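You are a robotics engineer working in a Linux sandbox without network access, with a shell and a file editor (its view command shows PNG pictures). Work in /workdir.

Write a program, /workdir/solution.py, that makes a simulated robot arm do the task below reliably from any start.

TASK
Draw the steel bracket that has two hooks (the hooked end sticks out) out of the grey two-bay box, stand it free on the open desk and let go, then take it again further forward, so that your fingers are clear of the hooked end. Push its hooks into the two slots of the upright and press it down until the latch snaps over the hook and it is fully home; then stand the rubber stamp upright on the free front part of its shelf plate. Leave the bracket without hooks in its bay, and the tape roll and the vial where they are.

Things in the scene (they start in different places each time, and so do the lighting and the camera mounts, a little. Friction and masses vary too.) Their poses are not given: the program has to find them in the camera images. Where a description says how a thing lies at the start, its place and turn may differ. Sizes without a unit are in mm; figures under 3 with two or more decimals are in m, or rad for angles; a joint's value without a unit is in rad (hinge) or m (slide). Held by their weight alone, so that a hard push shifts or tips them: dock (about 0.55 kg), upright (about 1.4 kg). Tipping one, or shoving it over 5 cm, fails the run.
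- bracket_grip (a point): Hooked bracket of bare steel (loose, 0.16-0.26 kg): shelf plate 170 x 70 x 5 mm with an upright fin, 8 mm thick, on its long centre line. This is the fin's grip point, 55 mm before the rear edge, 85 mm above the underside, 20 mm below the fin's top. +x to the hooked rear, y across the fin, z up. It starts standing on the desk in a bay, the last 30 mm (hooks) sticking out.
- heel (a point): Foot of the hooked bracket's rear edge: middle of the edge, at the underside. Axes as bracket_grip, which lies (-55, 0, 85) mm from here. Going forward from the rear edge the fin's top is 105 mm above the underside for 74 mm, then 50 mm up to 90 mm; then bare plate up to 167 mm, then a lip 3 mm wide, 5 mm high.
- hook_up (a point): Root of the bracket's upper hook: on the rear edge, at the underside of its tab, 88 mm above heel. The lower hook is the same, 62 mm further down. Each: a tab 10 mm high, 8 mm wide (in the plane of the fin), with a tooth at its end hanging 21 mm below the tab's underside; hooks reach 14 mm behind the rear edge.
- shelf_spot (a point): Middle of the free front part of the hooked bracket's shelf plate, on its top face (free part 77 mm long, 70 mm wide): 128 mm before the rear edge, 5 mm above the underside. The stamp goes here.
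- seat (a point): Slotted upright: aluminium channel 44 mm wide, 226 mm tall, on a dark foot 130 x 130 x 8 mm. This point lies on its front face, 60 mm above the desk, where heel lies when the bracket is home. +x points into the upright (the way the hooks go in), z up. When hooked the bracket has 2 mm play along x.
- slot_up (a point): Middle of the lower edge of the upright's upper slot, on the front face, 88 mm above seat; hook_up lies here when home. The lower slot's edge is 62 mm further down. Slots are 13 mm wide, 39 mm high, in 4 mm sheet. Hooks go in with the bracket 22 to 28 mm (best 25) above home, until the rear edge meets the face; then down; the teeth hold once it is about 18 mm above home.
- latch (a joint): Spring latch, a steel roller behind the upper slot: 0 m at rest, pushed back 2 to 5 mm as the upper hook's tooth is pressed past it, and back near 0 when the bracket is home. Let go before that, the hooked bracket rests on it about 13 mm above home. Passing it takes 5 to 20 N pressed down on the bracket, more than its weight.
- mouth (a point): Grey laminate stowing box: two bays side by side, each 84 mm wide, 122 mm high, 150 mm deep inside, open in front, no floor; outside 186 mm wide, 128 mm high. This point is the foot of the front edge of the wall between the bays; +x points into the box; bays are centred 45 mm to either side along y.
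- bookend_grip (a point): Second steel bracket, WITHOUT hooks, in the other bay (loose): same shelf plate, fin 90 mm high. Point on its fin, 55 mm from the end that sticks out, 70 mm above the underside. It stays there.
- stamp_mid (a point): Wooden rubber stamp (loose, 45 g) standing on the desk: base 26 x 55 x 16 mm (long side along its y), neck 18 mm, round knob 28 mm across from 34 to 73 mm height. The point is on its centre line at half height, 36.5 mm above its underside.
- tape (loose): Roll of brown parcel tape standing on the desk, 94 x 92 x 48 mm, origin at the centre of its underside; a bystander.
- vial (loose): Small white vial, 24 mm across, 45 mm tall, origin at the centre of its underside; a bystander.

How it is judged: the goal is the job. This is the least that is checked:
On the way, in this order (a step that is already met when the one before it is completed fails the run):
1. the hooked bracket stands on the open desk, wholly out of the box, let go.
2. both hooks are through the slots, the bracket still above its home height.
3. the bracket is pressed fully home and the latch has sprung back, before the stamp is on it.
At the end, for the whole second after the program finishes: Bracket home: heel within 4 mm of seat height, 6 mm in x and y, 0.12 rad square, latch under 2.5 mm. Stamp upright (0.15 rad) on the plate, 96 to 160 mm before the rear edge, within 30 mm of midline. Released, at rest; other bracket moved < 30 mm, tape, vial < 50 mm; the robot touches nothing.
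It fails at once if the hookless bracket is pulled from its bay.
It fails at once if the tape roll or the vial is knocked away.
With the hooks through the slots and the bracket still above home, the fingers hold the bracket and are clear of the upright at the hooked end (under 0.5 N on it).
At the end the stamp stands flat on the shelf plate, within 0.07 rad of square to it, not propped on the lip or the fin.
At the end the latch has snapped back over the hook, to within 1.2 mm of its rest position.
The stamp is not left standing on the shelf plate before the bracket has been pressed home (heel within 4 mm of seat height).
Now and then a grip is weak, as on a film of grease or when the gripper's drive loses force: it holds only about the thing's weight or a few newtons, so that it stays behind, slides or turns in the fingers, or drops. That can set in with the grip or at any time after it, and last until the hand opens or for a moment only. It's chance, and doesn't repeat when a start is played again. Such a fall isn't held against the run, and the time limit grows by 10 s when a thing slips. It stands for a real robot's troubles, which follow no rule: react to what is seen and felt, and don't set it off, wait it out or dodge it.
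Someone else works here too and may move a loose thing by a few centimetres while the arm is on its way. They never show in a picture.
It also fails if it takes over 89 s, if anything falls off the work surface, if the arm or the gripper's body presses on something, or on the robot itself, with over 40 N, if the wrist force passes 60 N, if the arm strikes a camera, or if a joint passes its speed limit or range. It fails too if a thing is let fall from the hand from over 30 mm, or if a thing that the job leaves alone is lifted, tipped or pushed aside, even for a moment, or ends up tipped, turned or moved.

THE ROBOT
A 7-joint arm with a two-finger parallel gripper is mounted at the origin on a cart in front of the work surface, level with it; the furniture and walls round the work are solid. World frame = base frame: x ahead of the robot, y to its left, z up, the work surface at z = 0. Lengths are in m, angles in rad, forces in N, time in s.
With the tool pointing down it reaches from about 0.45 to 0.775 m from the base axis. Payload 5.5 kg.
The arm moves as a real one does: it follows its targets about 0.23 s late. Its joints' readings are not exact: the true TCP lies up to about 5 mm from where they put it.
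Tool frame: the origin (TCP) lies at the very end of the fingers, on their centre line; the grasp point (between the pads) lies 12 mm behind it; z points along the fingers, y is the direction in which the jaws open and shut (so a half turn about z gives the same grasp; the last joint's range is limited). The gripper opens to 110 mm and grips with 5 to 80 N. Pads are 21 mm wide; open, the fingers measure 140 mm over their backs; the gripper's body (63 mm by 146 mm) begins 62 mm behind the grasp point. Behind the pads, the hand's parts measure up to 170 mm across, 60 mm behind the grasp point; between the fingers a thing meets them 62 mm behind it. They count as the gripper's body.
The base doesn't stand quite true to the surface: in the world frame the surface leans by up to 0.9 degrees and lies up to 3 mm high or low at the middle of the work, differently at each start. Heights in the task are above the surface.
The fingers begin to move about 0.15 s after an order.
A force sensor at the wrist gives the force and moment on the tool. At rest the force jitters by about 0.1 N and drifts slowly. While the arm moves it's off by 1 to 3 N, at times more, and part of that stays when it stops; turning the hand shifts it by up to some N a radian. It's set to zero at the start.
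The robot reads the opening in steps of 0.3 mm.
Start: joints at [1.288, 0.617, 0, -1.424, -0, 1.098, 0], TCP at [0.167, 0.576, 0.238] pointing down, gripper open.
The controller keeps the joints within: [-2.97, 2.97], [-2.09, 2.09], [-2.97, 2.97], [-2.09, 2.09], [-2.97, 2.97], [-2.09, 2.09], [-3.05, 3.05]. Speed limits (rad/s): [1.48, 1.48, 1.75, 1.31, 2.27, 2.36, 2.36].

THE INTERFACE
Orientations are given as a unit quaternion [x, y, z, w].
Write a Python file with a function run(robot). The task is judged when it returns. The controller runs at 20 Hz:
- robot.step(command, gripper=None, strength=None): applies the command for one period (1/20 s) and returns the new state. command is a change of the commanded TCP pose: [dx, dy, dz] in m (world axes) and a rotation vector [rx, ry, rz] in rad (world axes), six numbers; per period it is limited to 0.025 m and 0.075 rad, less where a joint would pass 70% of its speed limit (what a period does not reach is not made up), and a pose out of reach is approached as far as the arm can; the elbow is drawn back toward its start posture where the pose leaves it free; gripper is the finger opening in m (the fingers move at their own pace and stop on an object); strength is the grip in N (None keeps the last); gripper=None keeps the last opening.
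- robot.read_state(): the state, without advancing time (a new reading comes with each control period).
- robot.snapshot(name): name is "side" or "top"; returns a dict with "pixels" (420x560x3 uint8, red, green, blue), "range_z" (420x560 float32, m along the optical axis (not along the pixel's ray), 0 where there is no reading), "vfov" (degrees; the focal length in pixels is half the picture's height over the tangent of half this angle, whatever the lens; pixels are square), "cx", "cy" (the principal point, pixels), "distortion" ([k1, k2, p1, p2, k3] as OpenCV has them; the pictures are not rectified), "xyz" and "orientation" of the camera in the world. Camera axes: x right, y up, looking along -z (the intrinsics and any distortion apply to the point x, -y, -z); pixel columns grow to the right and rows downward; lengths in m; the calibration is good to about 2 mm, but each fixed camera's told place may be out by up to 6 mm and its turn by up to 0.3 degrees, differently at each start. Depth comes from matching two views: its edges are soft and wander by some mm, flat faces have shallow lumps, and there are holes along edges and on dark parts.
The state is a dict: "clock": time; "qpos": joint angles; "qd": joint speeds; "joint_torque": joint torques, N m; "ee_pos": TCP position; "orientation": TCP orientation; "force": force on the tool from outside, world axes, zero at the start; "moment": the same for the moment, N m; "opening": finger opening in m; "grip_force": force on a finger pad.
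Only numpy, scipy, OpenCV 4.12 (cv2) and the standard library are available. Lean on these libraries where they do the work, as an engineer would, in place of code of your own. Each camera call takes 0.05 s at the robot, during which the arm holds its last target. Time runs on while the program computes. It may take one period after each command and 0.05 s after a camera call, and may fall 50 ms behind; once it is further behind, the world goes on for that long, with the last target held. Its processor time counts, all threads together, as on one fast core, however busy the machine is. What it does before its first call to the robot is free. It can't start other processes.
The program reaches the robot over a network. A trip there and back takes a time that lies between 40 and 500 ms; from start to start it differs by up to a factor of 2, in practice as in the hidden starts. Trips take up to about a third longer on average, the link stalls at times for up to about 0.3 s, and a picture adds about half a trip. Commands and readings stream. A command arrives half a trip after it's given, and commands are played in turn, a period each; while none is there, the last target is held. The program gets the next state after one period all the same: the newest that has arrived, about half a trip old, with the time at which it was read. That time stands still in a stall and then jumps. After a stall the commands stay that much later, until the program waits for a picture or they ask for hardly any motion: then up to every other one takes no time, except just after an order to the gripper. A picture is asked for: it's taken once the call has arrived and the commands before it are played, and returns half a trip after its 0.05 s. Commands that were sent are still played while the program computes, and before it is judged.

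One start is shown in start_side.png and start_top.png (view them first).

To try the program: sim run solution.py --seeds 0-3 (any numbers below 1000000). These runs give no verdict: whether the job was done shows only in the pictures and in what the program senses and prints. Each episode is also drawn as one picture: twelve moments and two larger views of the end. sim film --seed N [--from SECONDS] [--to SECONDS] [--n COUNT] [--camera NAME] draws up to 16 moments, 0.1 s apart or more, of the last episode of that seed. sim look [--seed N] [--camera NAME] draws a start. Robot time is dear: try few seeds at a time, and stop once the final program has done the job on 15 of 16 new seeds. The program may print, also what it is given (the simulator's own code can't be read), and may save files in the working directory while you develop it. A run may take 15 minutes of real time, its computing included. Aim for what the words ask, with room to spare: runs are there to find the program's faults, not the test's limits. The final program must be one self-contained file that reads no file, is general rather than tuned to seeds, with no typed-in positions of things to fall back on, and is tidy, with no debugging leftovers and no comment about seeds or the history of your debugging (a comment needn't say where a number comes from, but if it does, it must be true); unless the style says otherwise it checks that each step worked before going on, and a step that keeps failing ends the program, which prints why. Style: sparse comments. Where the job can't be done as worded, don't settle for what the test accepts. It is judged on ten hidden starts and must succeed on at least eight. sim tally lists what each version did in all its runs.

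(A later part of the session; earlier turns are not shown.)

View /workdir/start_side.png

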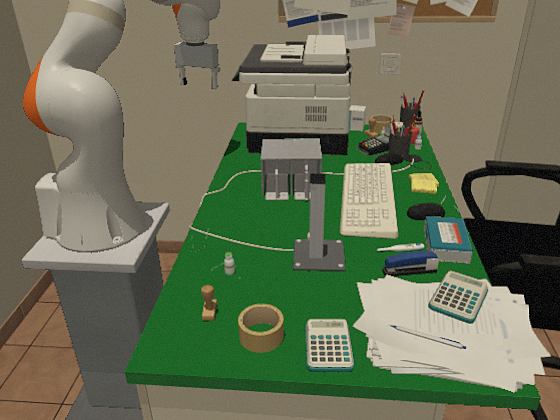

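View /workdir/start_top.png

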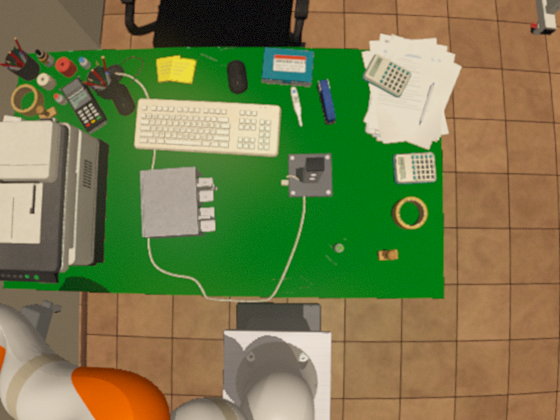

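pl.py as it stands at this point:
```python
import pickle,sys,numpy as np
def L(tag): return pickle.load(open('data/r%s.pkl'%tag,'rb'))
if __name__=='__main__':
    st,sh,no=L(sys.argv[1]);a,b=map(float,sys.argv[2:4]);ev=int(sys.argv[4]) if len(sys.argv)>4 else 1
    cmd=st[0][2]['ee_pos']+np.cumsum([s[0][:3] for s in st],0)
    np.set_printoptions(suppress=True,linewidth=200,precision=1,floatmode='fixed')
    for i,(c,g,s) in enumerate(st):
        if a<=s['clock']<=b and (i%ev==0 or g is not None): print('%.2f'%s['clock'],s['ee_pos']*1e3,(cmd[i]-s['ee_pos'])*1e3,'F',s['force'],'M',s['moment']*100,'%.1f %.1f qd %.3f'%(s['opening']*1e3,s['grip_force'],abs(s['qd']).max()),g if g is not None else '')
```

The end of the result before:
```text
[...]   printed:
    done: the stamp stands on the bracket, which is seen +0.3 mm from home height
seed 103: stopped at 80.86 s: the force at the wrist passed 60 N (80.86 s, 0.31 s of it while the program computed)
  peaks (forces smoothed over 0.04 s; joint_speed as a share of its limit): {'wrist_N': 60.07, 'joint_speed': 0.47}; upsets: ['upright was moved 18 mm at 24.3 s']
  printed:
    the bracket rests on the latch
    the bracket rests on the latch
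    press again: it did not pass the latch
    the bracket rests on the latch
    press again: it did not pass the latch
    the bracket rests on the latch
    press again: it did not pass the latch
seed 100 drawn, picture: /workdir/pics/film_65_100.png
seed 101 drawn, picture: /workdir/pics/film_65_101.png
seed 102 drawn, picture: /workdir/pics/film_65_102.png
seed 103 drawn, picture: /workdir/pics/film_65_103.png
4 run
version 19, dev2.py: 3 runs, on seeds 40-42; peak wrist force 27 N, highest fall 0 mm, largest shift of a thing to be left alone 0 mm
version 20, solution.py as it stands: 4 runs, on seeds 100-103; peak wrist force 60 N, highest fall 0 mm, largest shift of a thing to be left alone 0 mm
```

```bash
cd /workdir && sim film --seed 103 --from 22 --to 42 --n 12 --camera side; sim run dev2.py --seeds 103 | grep -v 'change\|steel'
```

```text
picture: /workdir/pics/part_3_103.png
seed 103: stopped at 53.93 s: the force at the wrist passed 60 N (53.93 s, 0.3 s of it while the program computed)
  peaks (forces smoothed over 0.04 s; joint_speed as a share of its limit): {'wrist_N': 60.25, 'joint_speed': 0.47}; upsets: ['upright was moved 18 mm at 24.9 s']
  printed:
      0.0    fit 1 3 0.93
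      0.0    fit 1 1 0.7
      0.0    fit 4 1 0.6
      0.7 seat [587.1, -200.6, 60.0, 140.8, 0.0, 0.0] box [479.5, 281.2, 0.0, 1636.6, 0.0, 0.0] bracket [525.5, 254.6, 0.0, -1503.9, 0.0, 0.0]
      3.2 == stand free
      3.2 spot [557.7, 78.0, 0.0, 140.8, 0.0, 0.0]
      5.0    pads -1.5 36.3
     15.3 set down [0.2, 0.1, 0.5, 0.1, -0.4, 0.1]
     17.8    fit 1 3 0.93
     17.8 foot [-0.0, 0.0, 0.0, 0.5, 0.0, 0.0]
     17.8    fit 6 2 0.94
     17.8 miss [13.5, 11.2, -0.0, 8.9, 0.4, -0.1] 0.005434782608695652
     17.8    fit 3 18 0.97
     17.8 == hang
     23.8    fit 1 1 0.89
     23.8 follow [0.1, -0.0, 0.0, -2.2, 0.0, 0.0] 0.88
     26.7    fit 1 1 0.9
     26.7 follow [-2.5, -17.7, 0.0, 0.5, 0.0, 0.0] 0.88
     26.7    fit 6 1 0.81
     26.7 slip [0.4, -0.0, -2.3, 0.0, -1.1, 0.0]
     31.6 enter 0.0 0.0 -0.3435173001135314
     34.5 press True [0.0, 0.0, 7.8, 0.0, 0.0, -0.0]
     34.5    fit 6 2 0.58
     34.5 hanging [-1.3, -0.0, 6.3, 0.0, 8.9, 0.0]
     36.0    fit 1 1 0.76
     36.0 follow [0.8, 0.6, 0.0, -5.5, 0.0, 0.0] 0.88
     36.0    fit 6 2 0.52
     36.0 hanging [-0.9, -0.0, 9.8, 0.0, -2.1, -0.0]
     36.0 the bracket rests on the latch
     36.0 == press again
     41.2 press True [0.0, 0.0, 11.1, 0.0, -0.0, -0.0]
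     42.6    fit 1 1 0.76
     42.6 follow [-0.6, 1.0, 0.0, -15.3, 0.0, 0.0] 0.88
     42.6    fit 6 2 0.51
     42.6 hanging [-2.7, -0.0, 8.8, 0.0, 11.5, 0.0]
     42.6 the bracket rests on the latch
     42.6 press again: it did not pass the latch
     45.5    fit 1 3 0.77
     45.5 foot [-0.6, 0.6, 0.0, -11.1, 0.0, 0.0]
     45.5    fit 6 2 0.52
     45.5 hanging [-2.0, -0.0, 8.4, 0.0, 9.2, 0.0]
     45.5 == press again
    log 36399
seed 103 drawn, picture: /workdir/pics/film_66_103.png
1 run
```

View /workdir/pics/part_3_103.png

```bash
cd /workdir && python3 pl.py 36399 30.5 35 2; echo; python3 pl.py 36399 38.5 41.5 2; echo; python3 pl.py 36399 49 54 2; echo NORMAL;  python3 pl.py 36110 31.5 36.5 3
```

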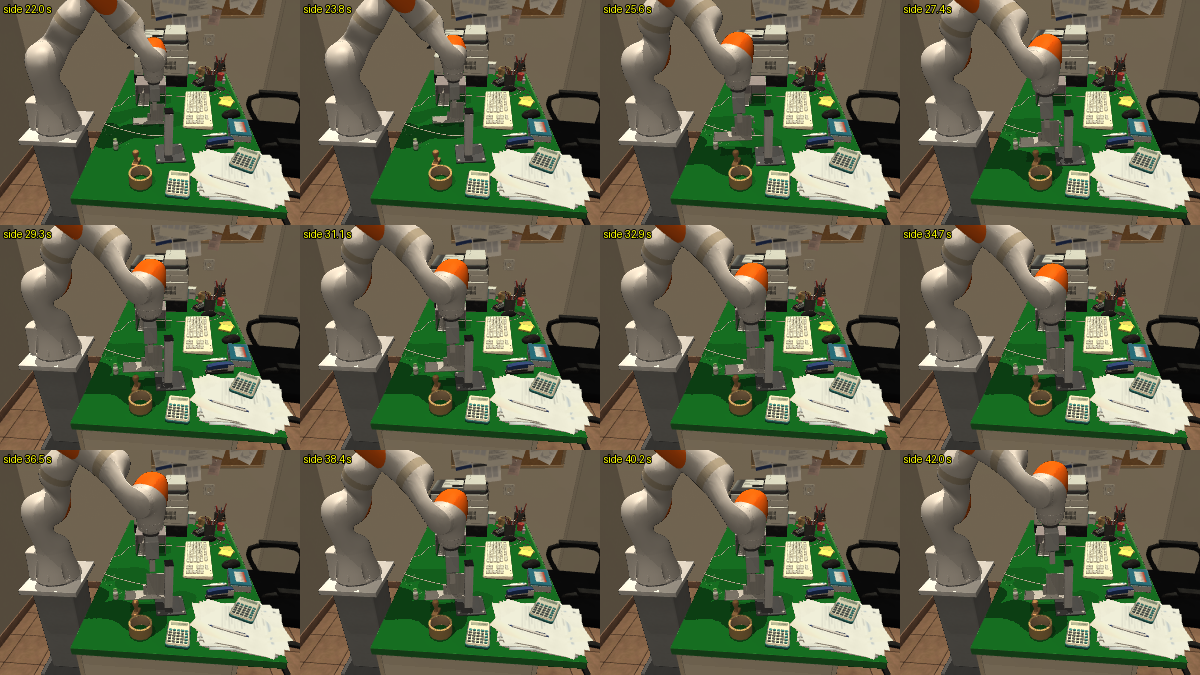

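```text
30.52 [ 527.5 -239.8  163.0] [1.6 0.2 0.1] F [-0.5 -0.5 -2.4] M [-1.9  2.2  2.0] 7.6 80.0 qd 0.014 
30.63 [ 528.0 -239.7  163.0] [1.6 0.2 0.1] F [-0.3 -0.3 -2.6] M [-1.1  1.6  1.3] 7.6 80.0 qd 0.015 
30.73 [ 528.6 -239.7  163.0] [1.6 0.2 0.1] F [-0.4 -0.3 -2.5] M [-1.3  1.6  2.1] 7.6 80.0 qd 0.016 
30.83 [ 529.1 -239.6  163.0] [1.6 0.2 0.1] F [-0.3 -0.4 -2.5] M [-1.6  2.4  1.9] 7.6 80.0 qd 0.014 
30.93 [ 529.5 -239.5  163.0] [1.6 0.2 0.1] F [-0.2 -0.4 -2.6] M [-1.0  2.2  2.2] 7.6 80.0 qd 0.015 
31.03 [ 530.0 -239.5  163.0] [1.6 0.2 0.1] F [-0.5 -0.4 -2.5] M [-1.0  1.5  1.3] 7.6 80.0 qd 0.015 
31.13 [ 530.5 -239.4  163.0] [1.6 0.2 0.1] F [-0.3 -0.4 -2.3] M [-0.9  1.5  1.9] 7.6 80.0 qd 0.014 
31.23 [ 530.8 -239.3  163.0] [1.8 0.2 0.1] F [-3.0 -0.7 -1.9] M [-11.1  60.2  -0.8] 7.6 80.0 qd 0.014 
31.33 [ 531.3 -239.3  163.0] [-0.5 -0.1  0.1] F [-2.7 -0.5 -2.0] M [-11.6  55.6  -0.4] 7.6 80.0 qd 0.015 
31.43 [ 531.6 -239.3  163.0] [-0.8 -0.1  0.1] F [-1.7 -0.6 -2.5] M [-10.4  36.5  -1.0] 7.6 80.0 qd 0.005 
31.53 [ 531.4 -239.3  163.0] [-0.5 -0.1  0.1] F [-0.4 -0.0 -2.2] M [0.1 1.9 0.9] 7.6 80.0 qd 0.010 
31.63 [ 531.1 -239.3  163.0] [-0.4 -0.1  0.1] F [-0.4 -0.3 -2.3] M [-0.4  2.6  1.2] 7.6 80.0 qd 0.007 
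31.73 [ 530.9 -239.3  163.0] [-0.8 -0.1  0.1] F [-0.3 -0.2 -2.2] M [0.4 1.5 0.4] 7.6 80.0 qd 0.003 
31.83 [ 530.8 -239.4  163.0] [-0.6 -0.1 -0.5] F [-0.3 -0.3 -2.4] M [0.1 1.3 1.9] 7.6 80.0 qd 0.008 
31.93 [ 530.5 -239.4  163.0] [-0.3 -0.1 -1.7] F [-0.4 -0.1 -2.2] M [-0.1  1.8  0.8] 7.6 80.0 qd 0.009 
32.03 [ 530.3 -239.4  162.7] [-0.1 -0.0 -2.6] F [-0.2 -0.1 -2.2] M [0.3 2.3 1.1] 7.6 80.0 qd 0.012 
32.13 [ 530.2 -239.4  162.0] [-0.0 -0.0 -3.2] F [-0.2 -0.5 -2.1] M [-0.4  1.6  2.1] 7.6 80.0 qd 0.017 
32.23 [ 530.2 -239.4  161.1] [ 0.1 -0.0 -3.4] F [-0.5 -0.3 -2.2] M [-0.2  2.2  0.6] 7.6 80.0 qd 0.020 
32.33 [ 530.1 -239.4  160.0] [ 0.1 -0.0 -3.5] F [-0.7 -0.3 -2.4] M [-1.3  3.8  2.9] 7.6 80.0 qd 0.022 
32.43 [ 530.1 -239.4  158.8] [ 0.1 -0.0 -3.5] F [-0.4 -0.5 -2.4] M [-1.1  2.0  2.6] 7.6 80.0 qd 0.023 
32.53 [ 530.1 -239.4  157.6] [ 0.1 -0.0 -3.1] F [-0.6 -0.0 -2.4] M [-1.0  1.3  1.4] 7.6 80.0 qd 0.023 
32.63 [ 530.2 -239.4  156.5] [ 0.1 -0.0 -2.7] F [-0.6 -0.4 -2.6] M [-2.2  2.4  2.1] 7.6 80.0 qd 0.022 
32.73 [ 530.2 -239.4  155.4] [ 0.1 -0.0 -2.3] F [-0.3 -0.6 -2.3] M [-1.8  1.6  1.8] 7.6 80.0 qd 0.018 
32.83 [ 530.2 -239.4  154.6] [ 0.1 -0.0 -2.2] F [-0.3 -0.0 -2.5] M [-1.7  1.4  1.7] 7.6 80.0 qd 0.016 
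32.93 [ 530.2 -239.4  153.8] [ 0.1 -0.0 -2.1] F [-0.3 -0.4 -2.9] M [-2.0  2.0  2.4] 7.6 80.0 qd 0.015 
33.03 [ 530.2 -239.4  153.1] [ 0.1 -0.0 -2.1] F [-0.3 -0.3 -2.5] M [-1.6  2.3  1.5] 7.6 80.0 qd 0.015 
33.13 [ 530.2 -239.4  152.4] [ 0.1 -0.0 -2.1] F [-0.5 -0.3 -2.3] M [-1.2  1.8  1.6] 7.6 80.0 qd 0.013 
33.23 [ 530.2 -239.4  151.7] [ 0.1 -0.0 -2.1] F [-2.1 -0.2  0.4] M [-0.2 16.8  2.2] 7.6 80.0 qd 0.010 
33.33 [ 530.1 -239.4  151.0] [ 0.1  0.1 -2.2] F [-4.0 -0.4  3.1] M [-2.6 41.7  2.4] 7.6 80.0 qd 0.011 
33.43 [ 530.1 -239.5  150.4] [ 0.2  0.1 -2.2] F [-1.5 -0.7  1.7] M [-3.0  8.6  3.0] 7.6 80.0 qd 0.016 
33.53 [ 530.1 -239.5  149.7] [ 0.2  0.1 -2.2] F [-4.2 -0.9  3.5] M [-7.1 47.0  1.8] 7.6 80.0 qd 0.012 
33.62 [ 530.1 -239.5  149.0] [ 0.2  0.1 -2.2] F [-4.4 -1.0  4.1] M [-6.2 51.2  1.6] 7.6 80.0 qd 0.012 
33.73 [ 530.1 -239.5  148.3] [ 0.2  0.1 -2.2] F [-4.7 -1.0  4.2] M [-7.6 52.9  2.0] 7.6 80.0 qd 0.013 
33.83 [ 530.2 -239.5  147.6] [ 0.1  0.1 -2.2] F [-3.8 -0.1  6.7] M [-7.0 56.6  2.7] 7.6 80.0 qd 0.013 
33.93 [ 530.3 -239.5  147.1] [-0.0  0.1 -2.4] F [-3.0  0.7 12.0] M [ 1.5 63.8 -1.2] 7.6 80.0 qd 0.014 
34.03 [ 530.5 -239.4  146.6] [-0.2  0.1 -2.6] F [-2.7  2.0 18.1] M [14.4 72.0 -5.6] 7.6 80.0 qd 0.013 
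34.13 [ 530.7 -239.4  146.1] [-0.4  0.1 -2.8] F [-1.5  3.6 23.8] M [ 26.5  77.6 -11.4] 7.6 80.0 qd 0.012 
34.23 [ 530.9 -239.4  145.6] [-0.6 -0.0  0.3] F [-0.2  5.1 28.8] M [ 41.9  76.0 -17.9] 7.6 80.0 qd 0.015 
34.33 [ 531.1 -239.3  145.1] [-0.8 -0.1  0.8] F [ 2.0  6.6 32.9] M [ 61.9  55.0 -25.2] 7.6 80.0 qd 0.014 
34.43 [ 531.1 -239.3  145.3] [-0.8 -0.1  0.6] F [ 3.3  4.9 20.4] M [ 30.1  30.9 -21.1] 7.6 80.0 qd 0.013 
34.53 [ 530.9 -239.3  145.7] [-0.6 -0.1  0.2] F [ 3.1  3.1 12.4] M [  8.5  24.1 -12.4] 7.6 80.0 qd 0.009 
34.76 [ 530.6 -239.3  146.1] [-0.3 -0.1 -0.2] F [1.5 2.1 9.4] M [-0.3 32.4 -9.7] 7.6 80.0 qd 0.002 0.045
34.81 [ 530.6 -239.3  146.1] [-0.3 -0.0 -0.3] F [1.6 2.0 9.2] M [ 0.3 30.9 -9.8] 7.6 80.0 qd 0.002 
34.91 [ 530.6 -239.3  146.2] [-0.3 -0.0 -0.3] F [1.5 1.9 8.7] M [-1.5 29.0 -9.2] 7.6 80.0 qd 0.001 

38.57 [ 530.4 -240.8  163.3] [  0.1   0.1 -15.3] F [ 0.2 -0.8 -0.1] M [-1.6  3.6  1.5] 45.1 0.0 qd 0.107 
38.67 [ 530.4 -240.7  157.4] [  0.1   0.1 -11.1] F [-0.5 -0.3 -0.2] M [-1.3  4.7  1.2] 45.1 0.0 qd 0.101 
38.77 [ 530.4 -240.7  153.0] [ 0.0  0.0 -6.8] F [-0.2  0.1 -0.0] M [0.2 4.6 1.0] 45.1 0.0 qd 0.081 
38.88 [ 530.4 -240.7  149.3] [ 0.1  0.0 -3.2] F [-0.8 -0.2 -0.2] M [-1.6  5.6  2.7] 45.1 0.0 qd 0.047 
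38.98 [ 530.4 -240.6  147.6] [ 0.0 -0.0 -1.4] F [-0.6 -0.5 -0.5] M [-1.7  4.6  2.3] 45.1 0.0 qd 0.023 
39.08 [ 530.5 -240.6  146.8] [ 0.0 -0.0 -0.6] F [-0.4 -0.3 -0.4] M [-2.2  3.8  1.5] 45.1 0.0 qd 0.011 
39.17 [ 530.5 -240.6  146.4] [ 0.0 -0.0 -0.2] F [-0.4 -0.5 -0.3] M [-2.4  3.8  2.6] 45.1 0.0 qd 0.004 0.028
39.23 [ 530.5 -240.7  146.3] [ 0.0  0.0 -0.2] F [-0.3 -0.3 -0.3] M [-1.2  3.9  1.1] 45.1 0.0 qd 0.003 0.026000000000000002
39.27 [ 530.5 -240.7  146.3] [ 0.0  0.0 -0.1] F [-0.4 -0.3 -0.3] M [-0.9  4.5  2.1] 45.1 0.0 qd 0.003 0.024000000000000004
39.27 [ 530.5 -240.7  146.3] [ 0.0  0.0 -0.1] F [-0.4 -0.3 -0.3] M [-0.9  4.5  2.1] 45.1 0.0 qd 0.003 0.022000000000000006
39.38 [ 530.5 -240.7  146.2] [ 0.0  0.0 -0.0] F [-0.3 -0.3 -0.2] M [-0.8  3.6  1.7] 41.9 0.0 qd 0.001 0.020000000000000007
39.42 [ 530.5 -240.7  146.2] [ 0.0  0.0 -0.0] F [-0.2 -0.3 -0.2] M [-1.5  3.3  1.6] 32.2 0.0 qd 0.001 0.01800000000000001
39.48 [ 530.5 -240.6  146.2] [ 0.0 -0.0 -0.0] F [-0.4 -0.3 -0.2] M [-0.6  4.0  0.8] 27.2 0.0 qd 0.001 0.01600000000000001
39.52 [ 530.5 -240.7  146.2] [ 0.0  0.0 -0.0] F [-0.3 -0.3 -0.2] M [-0.5  3.6  1.2] 25.5 0.0 qd 0.001 0.014000000000000012
39.58 [ 530.5 -240.7  146.2] [ 0.0  0.0 -0.0] F [-0.3 -0.3 -0.2] M [-1.2  3.6  0.7] 23.4 0.0 qd 0.000 0.012000000000000014
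39.62 [ 530.5 -240.6  146.2] [ 0.0 -0.0  0.0] F [-0.3 -0.2 -0.3] M [1.8 3.6 1.1] 21.4 0.1 qd 0.001 0.010000000000000016
39.67 [ 530.5 -240.6  146.2] [ 0.0 -0.0 -0.0] F [-0.4  0.5  0.4] M [16.1  4.9  0.3] 19.6 0.4 qd 0.002 0.0
39.77 [ 530.5 -240.6  146.2] [-0.0 -0.1 -0.0] F [-0.8  2.5  2.7] M [52.2 10.6  1.6] 15.5 1.4 qd 0.005 
39.88 [ 530.5 -240.4  146.2] [-0.0 -0.2 -0.1] F [-0.5  3.2  3.0] M [62.3  8.6  2.8] 11.4 1.7 qd 0.002 
39.97 [ 530.6 -240.5  146.3] [-0.1 -0.1 -0.1] F [-0.5  1.8  3.8] M [ 48.0   5.6 -11.2] 7.6 80.0 qd 0.001 
40.08 [ 530.6 -240.5  146.3] [-0.1 -0.1 -0.1] F [-0.5  2.0  3.6] M [ 46.6   7.5 -12.1] 7.6 80.0 qd 0.001 
40.17 [ 530.6 -240.5  146.3] [-0.1 -0.1 -0.5] F [-0.5  1.9  3.9] M [ 45.6   7.9 -13.0] 7.6 80.0 qd 0.001 
40.27 [ 530.6 -240.5  146.3] [-0.1 -0.1 -1.2] F [-0.6  1.9  3.8] M [ 44.8   8.3 -13.1] 7.6 80.0 qd 0.001 
40.38 [ 530.6 -240.5  146.2] [-0.1 -0.1 -1.8] F [-1.7  2.1  6.8] M [ 49.4  25.0 -13.3] 7.6 80.0 qd 0.002 
40.48 [ 530.6 -240.6  146.0] [-0.1 -0.1 -2.3] F [-2.9  3.0 11.6] M [ 66.6  50.4 -15.8] 7.6 80.0 qd 0.006 
40.58 [ 530.6 -240.5  145.6] [-0.1 -0.1 -2.6] F [-2.6  4.4 16.0] M [ 93.9  53.1 -25.0] 7.6 80.0 qd 0.012 
40.67 [ 530.8 -240.4  145.2] [-0.3 -0.2 -2.9] F [-1.8  5.9 21.3] M [115.1  61.5 -32.3] 7.6 80.1 qd 0.012 
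40.77 [ 531.0 -240.4  144.7] [-0.5 -0.3 -3.1] F [-0.8  7.8 26.7] M [135.9  71.3 -38.5] 7.6 80.1 qd 0.012 
40.88 [ 531.2 -240.3  144.2] [-0.7 -0.3 -3.3] F [ 0.3  9.8 32.8] M [155.0  80.6 -44.2] 7.6 80.1 qd 0.012 
40.98 [ 531.4 -240.2  143.7] [-1.0 -0.4  0.5] F [ 2.5 11.1 37.1] M [177.0  58.6 -47.8] 7.6 80.1 qd 0.012 
41.08 [ 531.7 -240.2  143.3] [-1.3 -0.5  1.0] F [ 5.4 11.5 37.2] M [184.2   4.4 -51.3] 7.6 80.1 qd 0.007 
41.17 [ 531.5 -240.2  143.6] [-1.0 -0.5  0.6] F [ 4.7  9.0 22.5] M [140.0   5.6 -43.2] 7.6 80.0 qd 0.018 
41.27 [ 531.2 -240.2  144.1] [-0.7 -0.4  0.1] F [ 4.1  7.4 14.5] M [112.4   0.9 -36.1] 7.6 80.0 qd 0.010 0.045
41.37 [ 531.0 -240.2  144.3] [-0.5 -0.4 -0.1] F [ 3.5  6.5 10.4] M [100.0   3.3 -32.3] 7.6 80.0 qd 0.007 
41.48 [ 530.9 -240.3  144.4] [-0.4 -0.4 -0.2] F [3.3 5.9 9.1] M [ 98.6   4.3 -29.7] 7.6 80.0 qd 0.003 

49.02 [ 528.6 -234.7  217.1] [  0.4  -4.9 -14.2] F [ 0.1 -0.5 -1.4] M [-5.3  2.1  1.2] 45.1 0.0 qd 0.169 
49.12 [ 528.8 -237.6  209.5] [ 0.2 -2.1 -6.6] F [ 0.2 -0.4 -1.6] M [-4.5  2.4  1.5] 45.1 0.0 qd 0.097 
49.22 [ 528.9 -238.8  205.8] [ 0.1 -0.9 -2.9] F [-0.6  0.1 -1.0] M [-1.6  2.4  1.0] 45.1 0.0 qd 0.048 
49.32 [ 528.9 -239.3  204.1] [ 0.1 -0.4 -1.2] F [-0.9 -0.4 -0.4] M [-0.4  3.4  1.4] 45.1 0.0 qd 0.024 
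49.58 [ 529.0 -239.6  203.0] [ 0.0 -0.0 -0.2] F [-0.4 -0.0 -0.3] M [-0.1  2.5  1.5] 45.1 0.0 qd 0.016 
49.68 [ 529.0 -239.7  202.9] [ 0.0 -0.0 -1.6] F [-0.5 -0.3 -0.4] M [-0.6  2.7  1.2] 45.1 0.0 qd 0.009 
49.78 [ 529.0 -239.7  202.8] [ 0.0  0.0 -5.5] F [-0.5 -0.3 -0.3] M [-1.8  3.3  0.8] 45.1 0.0 qd 0.013 
49.78 [ 529.0 -239.7  202.8] [  0.1   0.1 -10.9] F [-0.5 -0.3 -0.3] M [-1.8  3.3  0.8] 45.1 0.0 qd 0.013 
49.98 [ 529.0 -239.7  200.1] [  0.1   0.1 -13.7] F [ 0.1 -0.2 -0.3] M [-0.4  2.3  2.0] 45.1 0.0 qd 0.037 
50.08 [ 529.0 -239.6  198.6] [  0.1   0.1 -17.7] F [-0.6 -0.3  0.1] M [-1.7  3.5  2.2] 45.1 0.0 qd 0.034 
50.18 [ 529.1 -239.7  195.9] [  0.1   0.2 -20.5] F [-0.5 -0.9 -0.3] M [-1.9  3.3  2.3] 45.1 0.0 qd 0.069 
50.28 [ 529.1 -239.6  191.9] [  0.1   0.2 -22.0] F [-0.7 -0.1  0.1] M [-0.8  2.4  1.0] 45.1 0.0 qd 0.090 
50.38 [ 529.1 -239.6  187.5] [  0.1   0.2 -23.1] F [-0.3 -0.5  0.3] M [-0.3  2.6  2.5] 45.1 0.0 qd 0.100 
50.48 [ 529.2 -239.6  181.9] [  0.1   0.2 -23.0] F [-0.6 -0.4 -0.1] M [-1.1  2.4  2.3] 45.1 0.0 qd 0.106 
50.58 [ 529.2 -239.5  176.9] [  0.1   0.2 -23.5] F [-0.5  0.1 -0.3] M [0.7 1.8 0.6] 45.1 0.0 qd 0.107 
50.68 [ 529.3 -239.5  171.0] [  0.1   0.2 -22.5] F [-0.2 -0.1  0.2] M [-0.8  3.1  1.9] 45.1 0.0 qd 0.107 
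50.78 [ 529.3 -239.5  165.6] [  0.1   0.1 -19.7] F [-0.6  0.4 -0.2] M [-0.4  2.2  2.8] 45.1 0.0 qd 0.107 
50.88 [ 529.3 -239.4  160.1] [  0.1   0.1 -14.7] F [-0.3 -0.5 -0.5] M [-1.4  2.2  2.0] 45.1 0.0 qd 0.107 
50.98 [ 529.4 -239.4  155.2] [ 0.1  0.1 -9.8] F [-0.3 -0.1 -0.9] M [-1.3  2.6  1.7] 45.1 0.0 qd 0.097 
51.08 [ 529.4 -239.3  150.5] [ 0.1  0.0 -5.1] F [ 0.2 -0.4 -0.4] M [-0.8  1.0  0.6] 45.1 0.0 qd 0.068 
51.17 [ 529.4 -239.3  147.9] [ 0.1  0.0 -2.5] F [-0.3 -0.2 -0.2] M [-1.4  3.6  1.6] 45.1 0.0 qd 0.039 
51.28 [ 529.4 -239.3  146.4] [ 0.0 -0.0 -1.0] F [-0.4 -0.6 -0.4] M [-1.4  2.3  2.1] 45.1 0.0 qd 0.018 
51.38 [ 529.4 -239.3  145.8] [ 0.0 -0.0 -0.4] F [-0.5 -0.6 -0.3] M [-1.9  2.8  2.0] 45.1 0.0 qd 0.012 
51.48 [ 529.4 -239.3  145.6] [ 0.0  0.0 -0.2] F [-0.4 -0.7 -0.1] M [-2.2  2.1  1.8] 45.1 0.0 qd 0.011 0.028
51.52 [ 529.4 -239.3  145.5] [ 0.0 -0.0 -0.1] F [-0.4 -0.6 -0.2] M [-1.6  2.3  2.5] 45.1 0.0 qd 0.011 0.026000000000000002
51.58 [ 529.4 -239.3  145.4] [ 0.0 -0.0 -0.1] F [-0.3 -0.5 -0.1] M [-2.1  2.3  2.5] 45.1 0.0 qd 0.011 0.024000000000000004
51.63 [ 529.4 -239.3  145.4] [ 0.0  0.0 -0.0] F [-0.4 -0.4 -0.2] M [-2.1  2.8  2.4] 45.1 0.0 qd 0.010 0.022000000000000006
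51.67 [ 529.4 -239.3  145.4] [ 0.0 -0.0 -0.0] F [-0.4 -0.5 -0.2] M [-2.1  1.6  1.9] 45.1 0.0 qd 0.011 0.020000000000000007
51.73 [ 529.4 -239.3  145.4] [ 0.0  0.0 -0.0] F [-0.3 -0.5 -0.3] M [-2.2  2.6  2.6] 45.1 0.0 qd 0.010 0.01800000000000001
51.78 [ 529.4 -239.3  145.4] [ 0.0 -0.0 -0.0] F [-0.2 -0.6 -0.1] M [-1.8  2.2  1.9] 45.1 0.0 qd 0.011 0.01600000000000001
51.83 [ 529.4 -239.3  145.4] [ 0.0  0.0 -0.0] F [-0.3 -0.5 -0.3] M [-1.6  2.3  2.6] 36.6 0.0 qd 0.011 0.014000000000000012
51.88 [ 529.4 -239.3  145.4] [0.0 0.0 0.0] F [-0.3 -0.6 -0.3] M [-2.3  2.5  1.9] 29.6 0.0 qd 0.009 0.012000000000000014
51.93 [ 529.4 -239.3  145.4] [0.0 0.0 0.0] F [-0.3 -0.5 -0.3] M [-1.8  1.9  1.7] 26.1 0.0 qd 0.010 0.010000000000000016
51.98 [ 529.4 -239.3  145.4] [ 0.0 -0.0  0.0] F [-0.3 -0.6 -0.2] M [-1.6  2.4  1.8] 23.4 0.0 qd 0.010 0.0
52.08 [ 529.4 -239.2  145.4] [ 0.0 -0.1 -0.0] F [-1.3  2.8  3.3] M [63.9 20.2  1.6] 19.0 1.8 qd 0.013 
52.18 [ 529.6 -239.0  145.5] [-0.1 -0.3 -0.1] F [0.8 4.0 3.5] M [ 85.5 -16.6  -1.9] 15.2 2.3 qd 0.010 
52.27 [ 529.6 -239.0  145.5] [-0.1 -0.3 -0.1] F [0.1 3.7 3.3] M [77.9 -3.8 -1.3] 11.4 2.1 qd 0.008 
52.38 [ 529.7 -239.3  145.7] [-0.3 -0.0 -0.3] F [-0.5  1.7  8.4] M [14.5 20.6  1.6] 7.6 79.7 qd 0.008 
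52.48 [ 529.7 -239.3  145.7] [-0.2 -0.0 -0.3] F [-0.1  1.8  8.7] M [15.4 14.4  1.4] 7.6 79.7 qd 0.008 
52.58 [ 529.7 -239.3  145.7] [-0.2 -0.1 -0.6] F [-0.3  1.7  8.6] M [14.9 14.3  1.4] 7.6 79.7 qd 0.007 
52.67 [ 529.7 -239.3  145.7] [-0.2 -0.0 -1.3] F [-0.2  1.8  8.6] M [14.5 14.6  1.5] 7.6 79.7 qd 0.008 
52.78 [ 529.7 -239.3  145.7] [-0.2 -0.0 -2.0] F [-0.3  1.6  8.9] M [14.9 15.0  2.1] 7.6 79.7 qd 0.007 
52.88 [ 529.6 -239.3  145.6] [-0.2 -0.0 -2.7] F [-1.5  2.1 12.8] M [21.2 42.0  2.1] 7.6 79.8 qd 0.006 
52.98 [ 529.8 -239.3  145.4] [-0.3  0.0 -3.2] F [-1.1  2.6 18.0] M [30.3 40.2  1.5] 7.6 79.8 qd 0.009 
53.08 [ 529.9 -239.3  145.0] [-0.5  0.0 -3.5] F [-0.1  3.7 21.9] M [38.3 38.0 -4.5] 7.6 79.8 qd 0.012 
53.18 [ 530.1 -239.3  144.6] [-0.6 -0.0 -3.8] F [ 1.5  4.7 26.8] M [ 50.7  31.7 -10.6] 7.6 79.8 qd 0.012 
53.27 [ 530.3 -239.2  144.1] [-0.9 -0.0 -4.0] F [ 2.9  6.2 30.9] M [ 65.1  21.6 -16.4] 7.6 79.8 qd 0.014 
53.38 [ 530.6 -239.2  143.6] [-1.1 -0.1 -4.2] F [ 5.2  7.1 34.7] M [ 70.4 -19.9 -23.3] 7.6 79.9 qd 0.021 
53.48 [ 530.9 -239.2  143.0] [-1.4 -0.1 -4.3] F [ 7.0  7.5 34.7] M [ 70.6 -27.3 -25.5] 7.6 80.0 qd 0.010 
53.58 [ 530.8 -239.1  142.3] [-1.3 -0.1 -4.3] F [ 6.7  8.0 34.4] M [ 82.0 -19.2 -30.1] 7.6 80.1 qd 0.011 
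53.68 [ 530.8 -239.1  141.6] [-1.3 -0.2 -4.3] F [ 6.4  9.3 39.9] M [104.9 -13.6 -36.2] 7.6 80.0 qd 0.013 
53.78 [ 531.1 -239.1  141.2] [-1.6 -0.2  0.4] F [ 6.6 10.6 47.8] M [130.3 -25.4 -36.3] 7.6 80.0 qd 0.011 
53.88 [ 531.3 -239.1  140.8] [-1.8 -0.2  0.8] F [ 5.0 12.3 57.4] M [154.9 -10.3 -39.2] 7.6 80.0 qd 0.019 
NORMAL
31.51 [ 563.1 -130.6  169.7] [-0.5 -0.0  0.1] F [-1.1 -0.7 -2.5] M [-4.2 20.5  0.8] 7.6 80.0 qd 0.010 
31.66 [ 562.8 -130.6  169.7] [-0.2 -0.0  0.1] F [ 0.1 -0.2 -2.7] M [-0.3 -2.4  0.9] 7.6 80.0 qd 0.009 
31.81 [ 562.6 -130.6  169.7] [-0.7 -0.1  0.1] F [ 0.1 -0.4 -2.7] M [-0.4 -2.1  0.8] 7.6 80.0 qd 0.003 
31.96 [ 562.2 -130.6  169.7] [-0.4 -0.0 -1.1] F [ 0.4 -0.4 -2.7] M [-0.3 -2.1  0.5] 7.6 80.0 qd 0.010 
32.11 [ 561.9 -130.6  169.3] [-0.1  0.0 -2.5] F [ 0.1 -0.2 -2.4] M [-0.1 -1.7  0.2] 7.6 80.0 qd 0.013 
32.26 [ 561.8 -130.6  168.1] [ 0.0  0.0 -3.0] F [ 0.2 -0.1 -2.1] M [ 0.9 -0.8  0.6] 7.6 80.0 qd 0.020 
32.41 [ 561.8 -130.6  166.4] [ 0.0  0.0 -3.2] F [ 0.2 -0.6 -2.3] M [-0.4 -2.0  0.1] 7.6 80.0 qd 0.022 
32.56 [ 561.8 -130.6  164.7] [ 0.0  0.0 -3.1] F [ 0.4 -0.3 -2.8] M [-0.1 -1.5  1.9] 7.6 80.0 qd 0.024 
32.71 [ 561.7 -130.6  162.9] [ 0.1  0.0 -2.4] F [ 0.0 -0.7 -2.8] M [-0.9 -1.9  2.4] 7.6 80.0 qd 0.020 
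32.86 [ 561.7 -130.6  161.5] [ 0.1  0.0 -2.0] F [ 0.3 -0.4 -2.3] M [-0.2 -1.1  0.6] 7.6 80.0 qd 0.016 
33.01 [ 561.7 -130.6  160.3] [ 0.1 -0.0 -1.9] F [ 0.3 -0.5 -2.8] M [ 0.4 -2.1  1.1] 7.6 80.0 qd 0.015 
33.16 [ 561.7 -130.5  159.3] [ 0.1 -0.0 -1.9] F [ 0.2 -0.6 -2.8] M [ 0.6 -1.1  0.8] 7.6 80.0 qd 0.013 
33.31 [ 561.7 -130.6  158.3] [ 0.1  0.0 -2.0] F [-2.7 -0.9  2.6] M [-0.4 32.8  1.3] 7.6 80.0 qd 0.011 
33.46 [ 561.6 -130.6  157.2] [ 0.1  0.1 -2.0] F [-3.3 -0.9  2.4] M [-4.8 39.3  1.8] 7.6 80.0 qd 0.011 
33.61 [ 561.6 -130.6  156.2] [ 0.2  0.1 -2.0] F [-3.9 -1.1  3.6] M [-3.0 47.6  1.8] 7.6 80.0 qd 0.013 
33.76 [ 561.6 -130.6  155.2] [ 0.1  0.1 -2.0] F [-3.3 -1.0  3.8] M [-2.8 40.3  1.5] 7.6 80.0 qd 0.014 
33.91 [ 561.6 -130.6  154.1] [ 0.1  0.1 -2.0] F [-3.1 -0.6  3.2] M [-2.7 35.0  0.3] 7.6 80.0 qd 0.013 
34.06 [ 561.6 -130.5  153.0] [ 0.1  0.1 -2.0] F [-2.4 -0.7  1.7] M [-3.0 24.7 -0.0] 7.6 80.0 qd 0.014 
34.21 [ 561.6 -130.5  152.0] [ 0.1  0.0 -1.9] F [-1.6 -0.5  0.2] M [-1.4 14.1 -0.5] 7.6 80.0 qd 0.013 
34.36 [ 561.6 -130.5  150.9] [ 0.1  0.0 -1.9] F [-1.2 -0.3 -1.1] M [-1.7  0.3 -0.9] 7.6 80.0 qd 0.014 
34.50 [ 561.7 -130.5  149.9] [ 0.1  0.0 -1.6] F [-0.5 -0.6 -2.7] M [-0.8 -9.4  0.7] 7.6 80.0 qd 0.014 
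34.66 [ 561.7 -130.5  148.9] [ 0.1 -0.0 -1.2] F [ 0.0 -0.5 -3.3] M [  0.7 -17.4   1.2] 7.6 80.0 qd 0.010 
34.81 [ 561.7 -130.4  148.1] [ 0.1 -0.0 -1.0] F [ 0.6 -0.5 -3.5] M [  1.7 -23.7  -0.5] 7.6 80.0 qd 0.009 
34.96 [ 561.7 -130.4  147.5] [ 0.0 -0.0 -1.0] F [ 0.8 -0.1 -3.7] M [  1.8 -30.1  -0.2] 7.6 80.0 qd 0.009 
35.11 [ 561.7 -130.4  146.9] [-0.0 -0.0 -1.0] F [ 1.3 -0.5 -2.6] M [  2.2 -32.3   1.5] 7.6 80.0 qd 0.007 
35.26 [ 561.8 -130.4  146.4] [-0.0 -0.0 -1.1] F [ 1.0 -0.4 -2.3] M [  2.0 -29.1   1.4] 7.6 80.0 qd 0.007 
35.41 [ 561.8 -130.4  145.8] [-0.0 -0.0 -1.1] F [ 1.1 -0.5 -2.3] M [  2.7 -29.4   1.4] 7.6 80.0 qd 0.008 
35.56 [ 561.8 -130.4  145.2] [-0.0 -0.0 -1.1] F [ 1.1 -0.5 -2.2] M [  2.2 -29.3   2.0] 7.6 80.0 qd 0.007 
35.71 [ 561.7 -130.4  144.6] [-0.0 -0.0 -1.1] F [-0.1 -0.6  1.1] M [  2.7 -13.5   1.6] 7.6 80.0 qd 0.006 
35.86 [ 561.9 -130.5  144.2] [-0.2  0.0 -1.3] F [-1.4 -0.3  7.9] M [  8.7 -15.7   3.0] 7.6 80.0 qd 0.009 
36.01 [ 562.0 -130.5  143.8] [-0.3  0.1  0.3] F [-2.8 -0.7 14.0] M [ 13.6 -21.9   4.9] 7.6 80.0 qd 0.007 
36.16 [ 562.1 -130.5  144.0] [-0.4  0.1  0.1] F [-0.2 -0.4  9.3] M [ 13.3 -60.8   3.3] 7.6 80.0 qd 0.003 
36.31 [ 562.1 -130.5  144.2] [-0.4  0.1 -0.1] F [ 1.2 -0.6  5.6] M [  5.3 -70.6   0.8] 7.6 80.0 qd 0.002 0.045
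36.46 [ 562.0 -130.5  144.3] [-0.3  0.0 -0.2] F [ 1.4 -0.5  4.4] M [  2.8 -67.7   1.1] 7.6 80.0 qd 0.001
```

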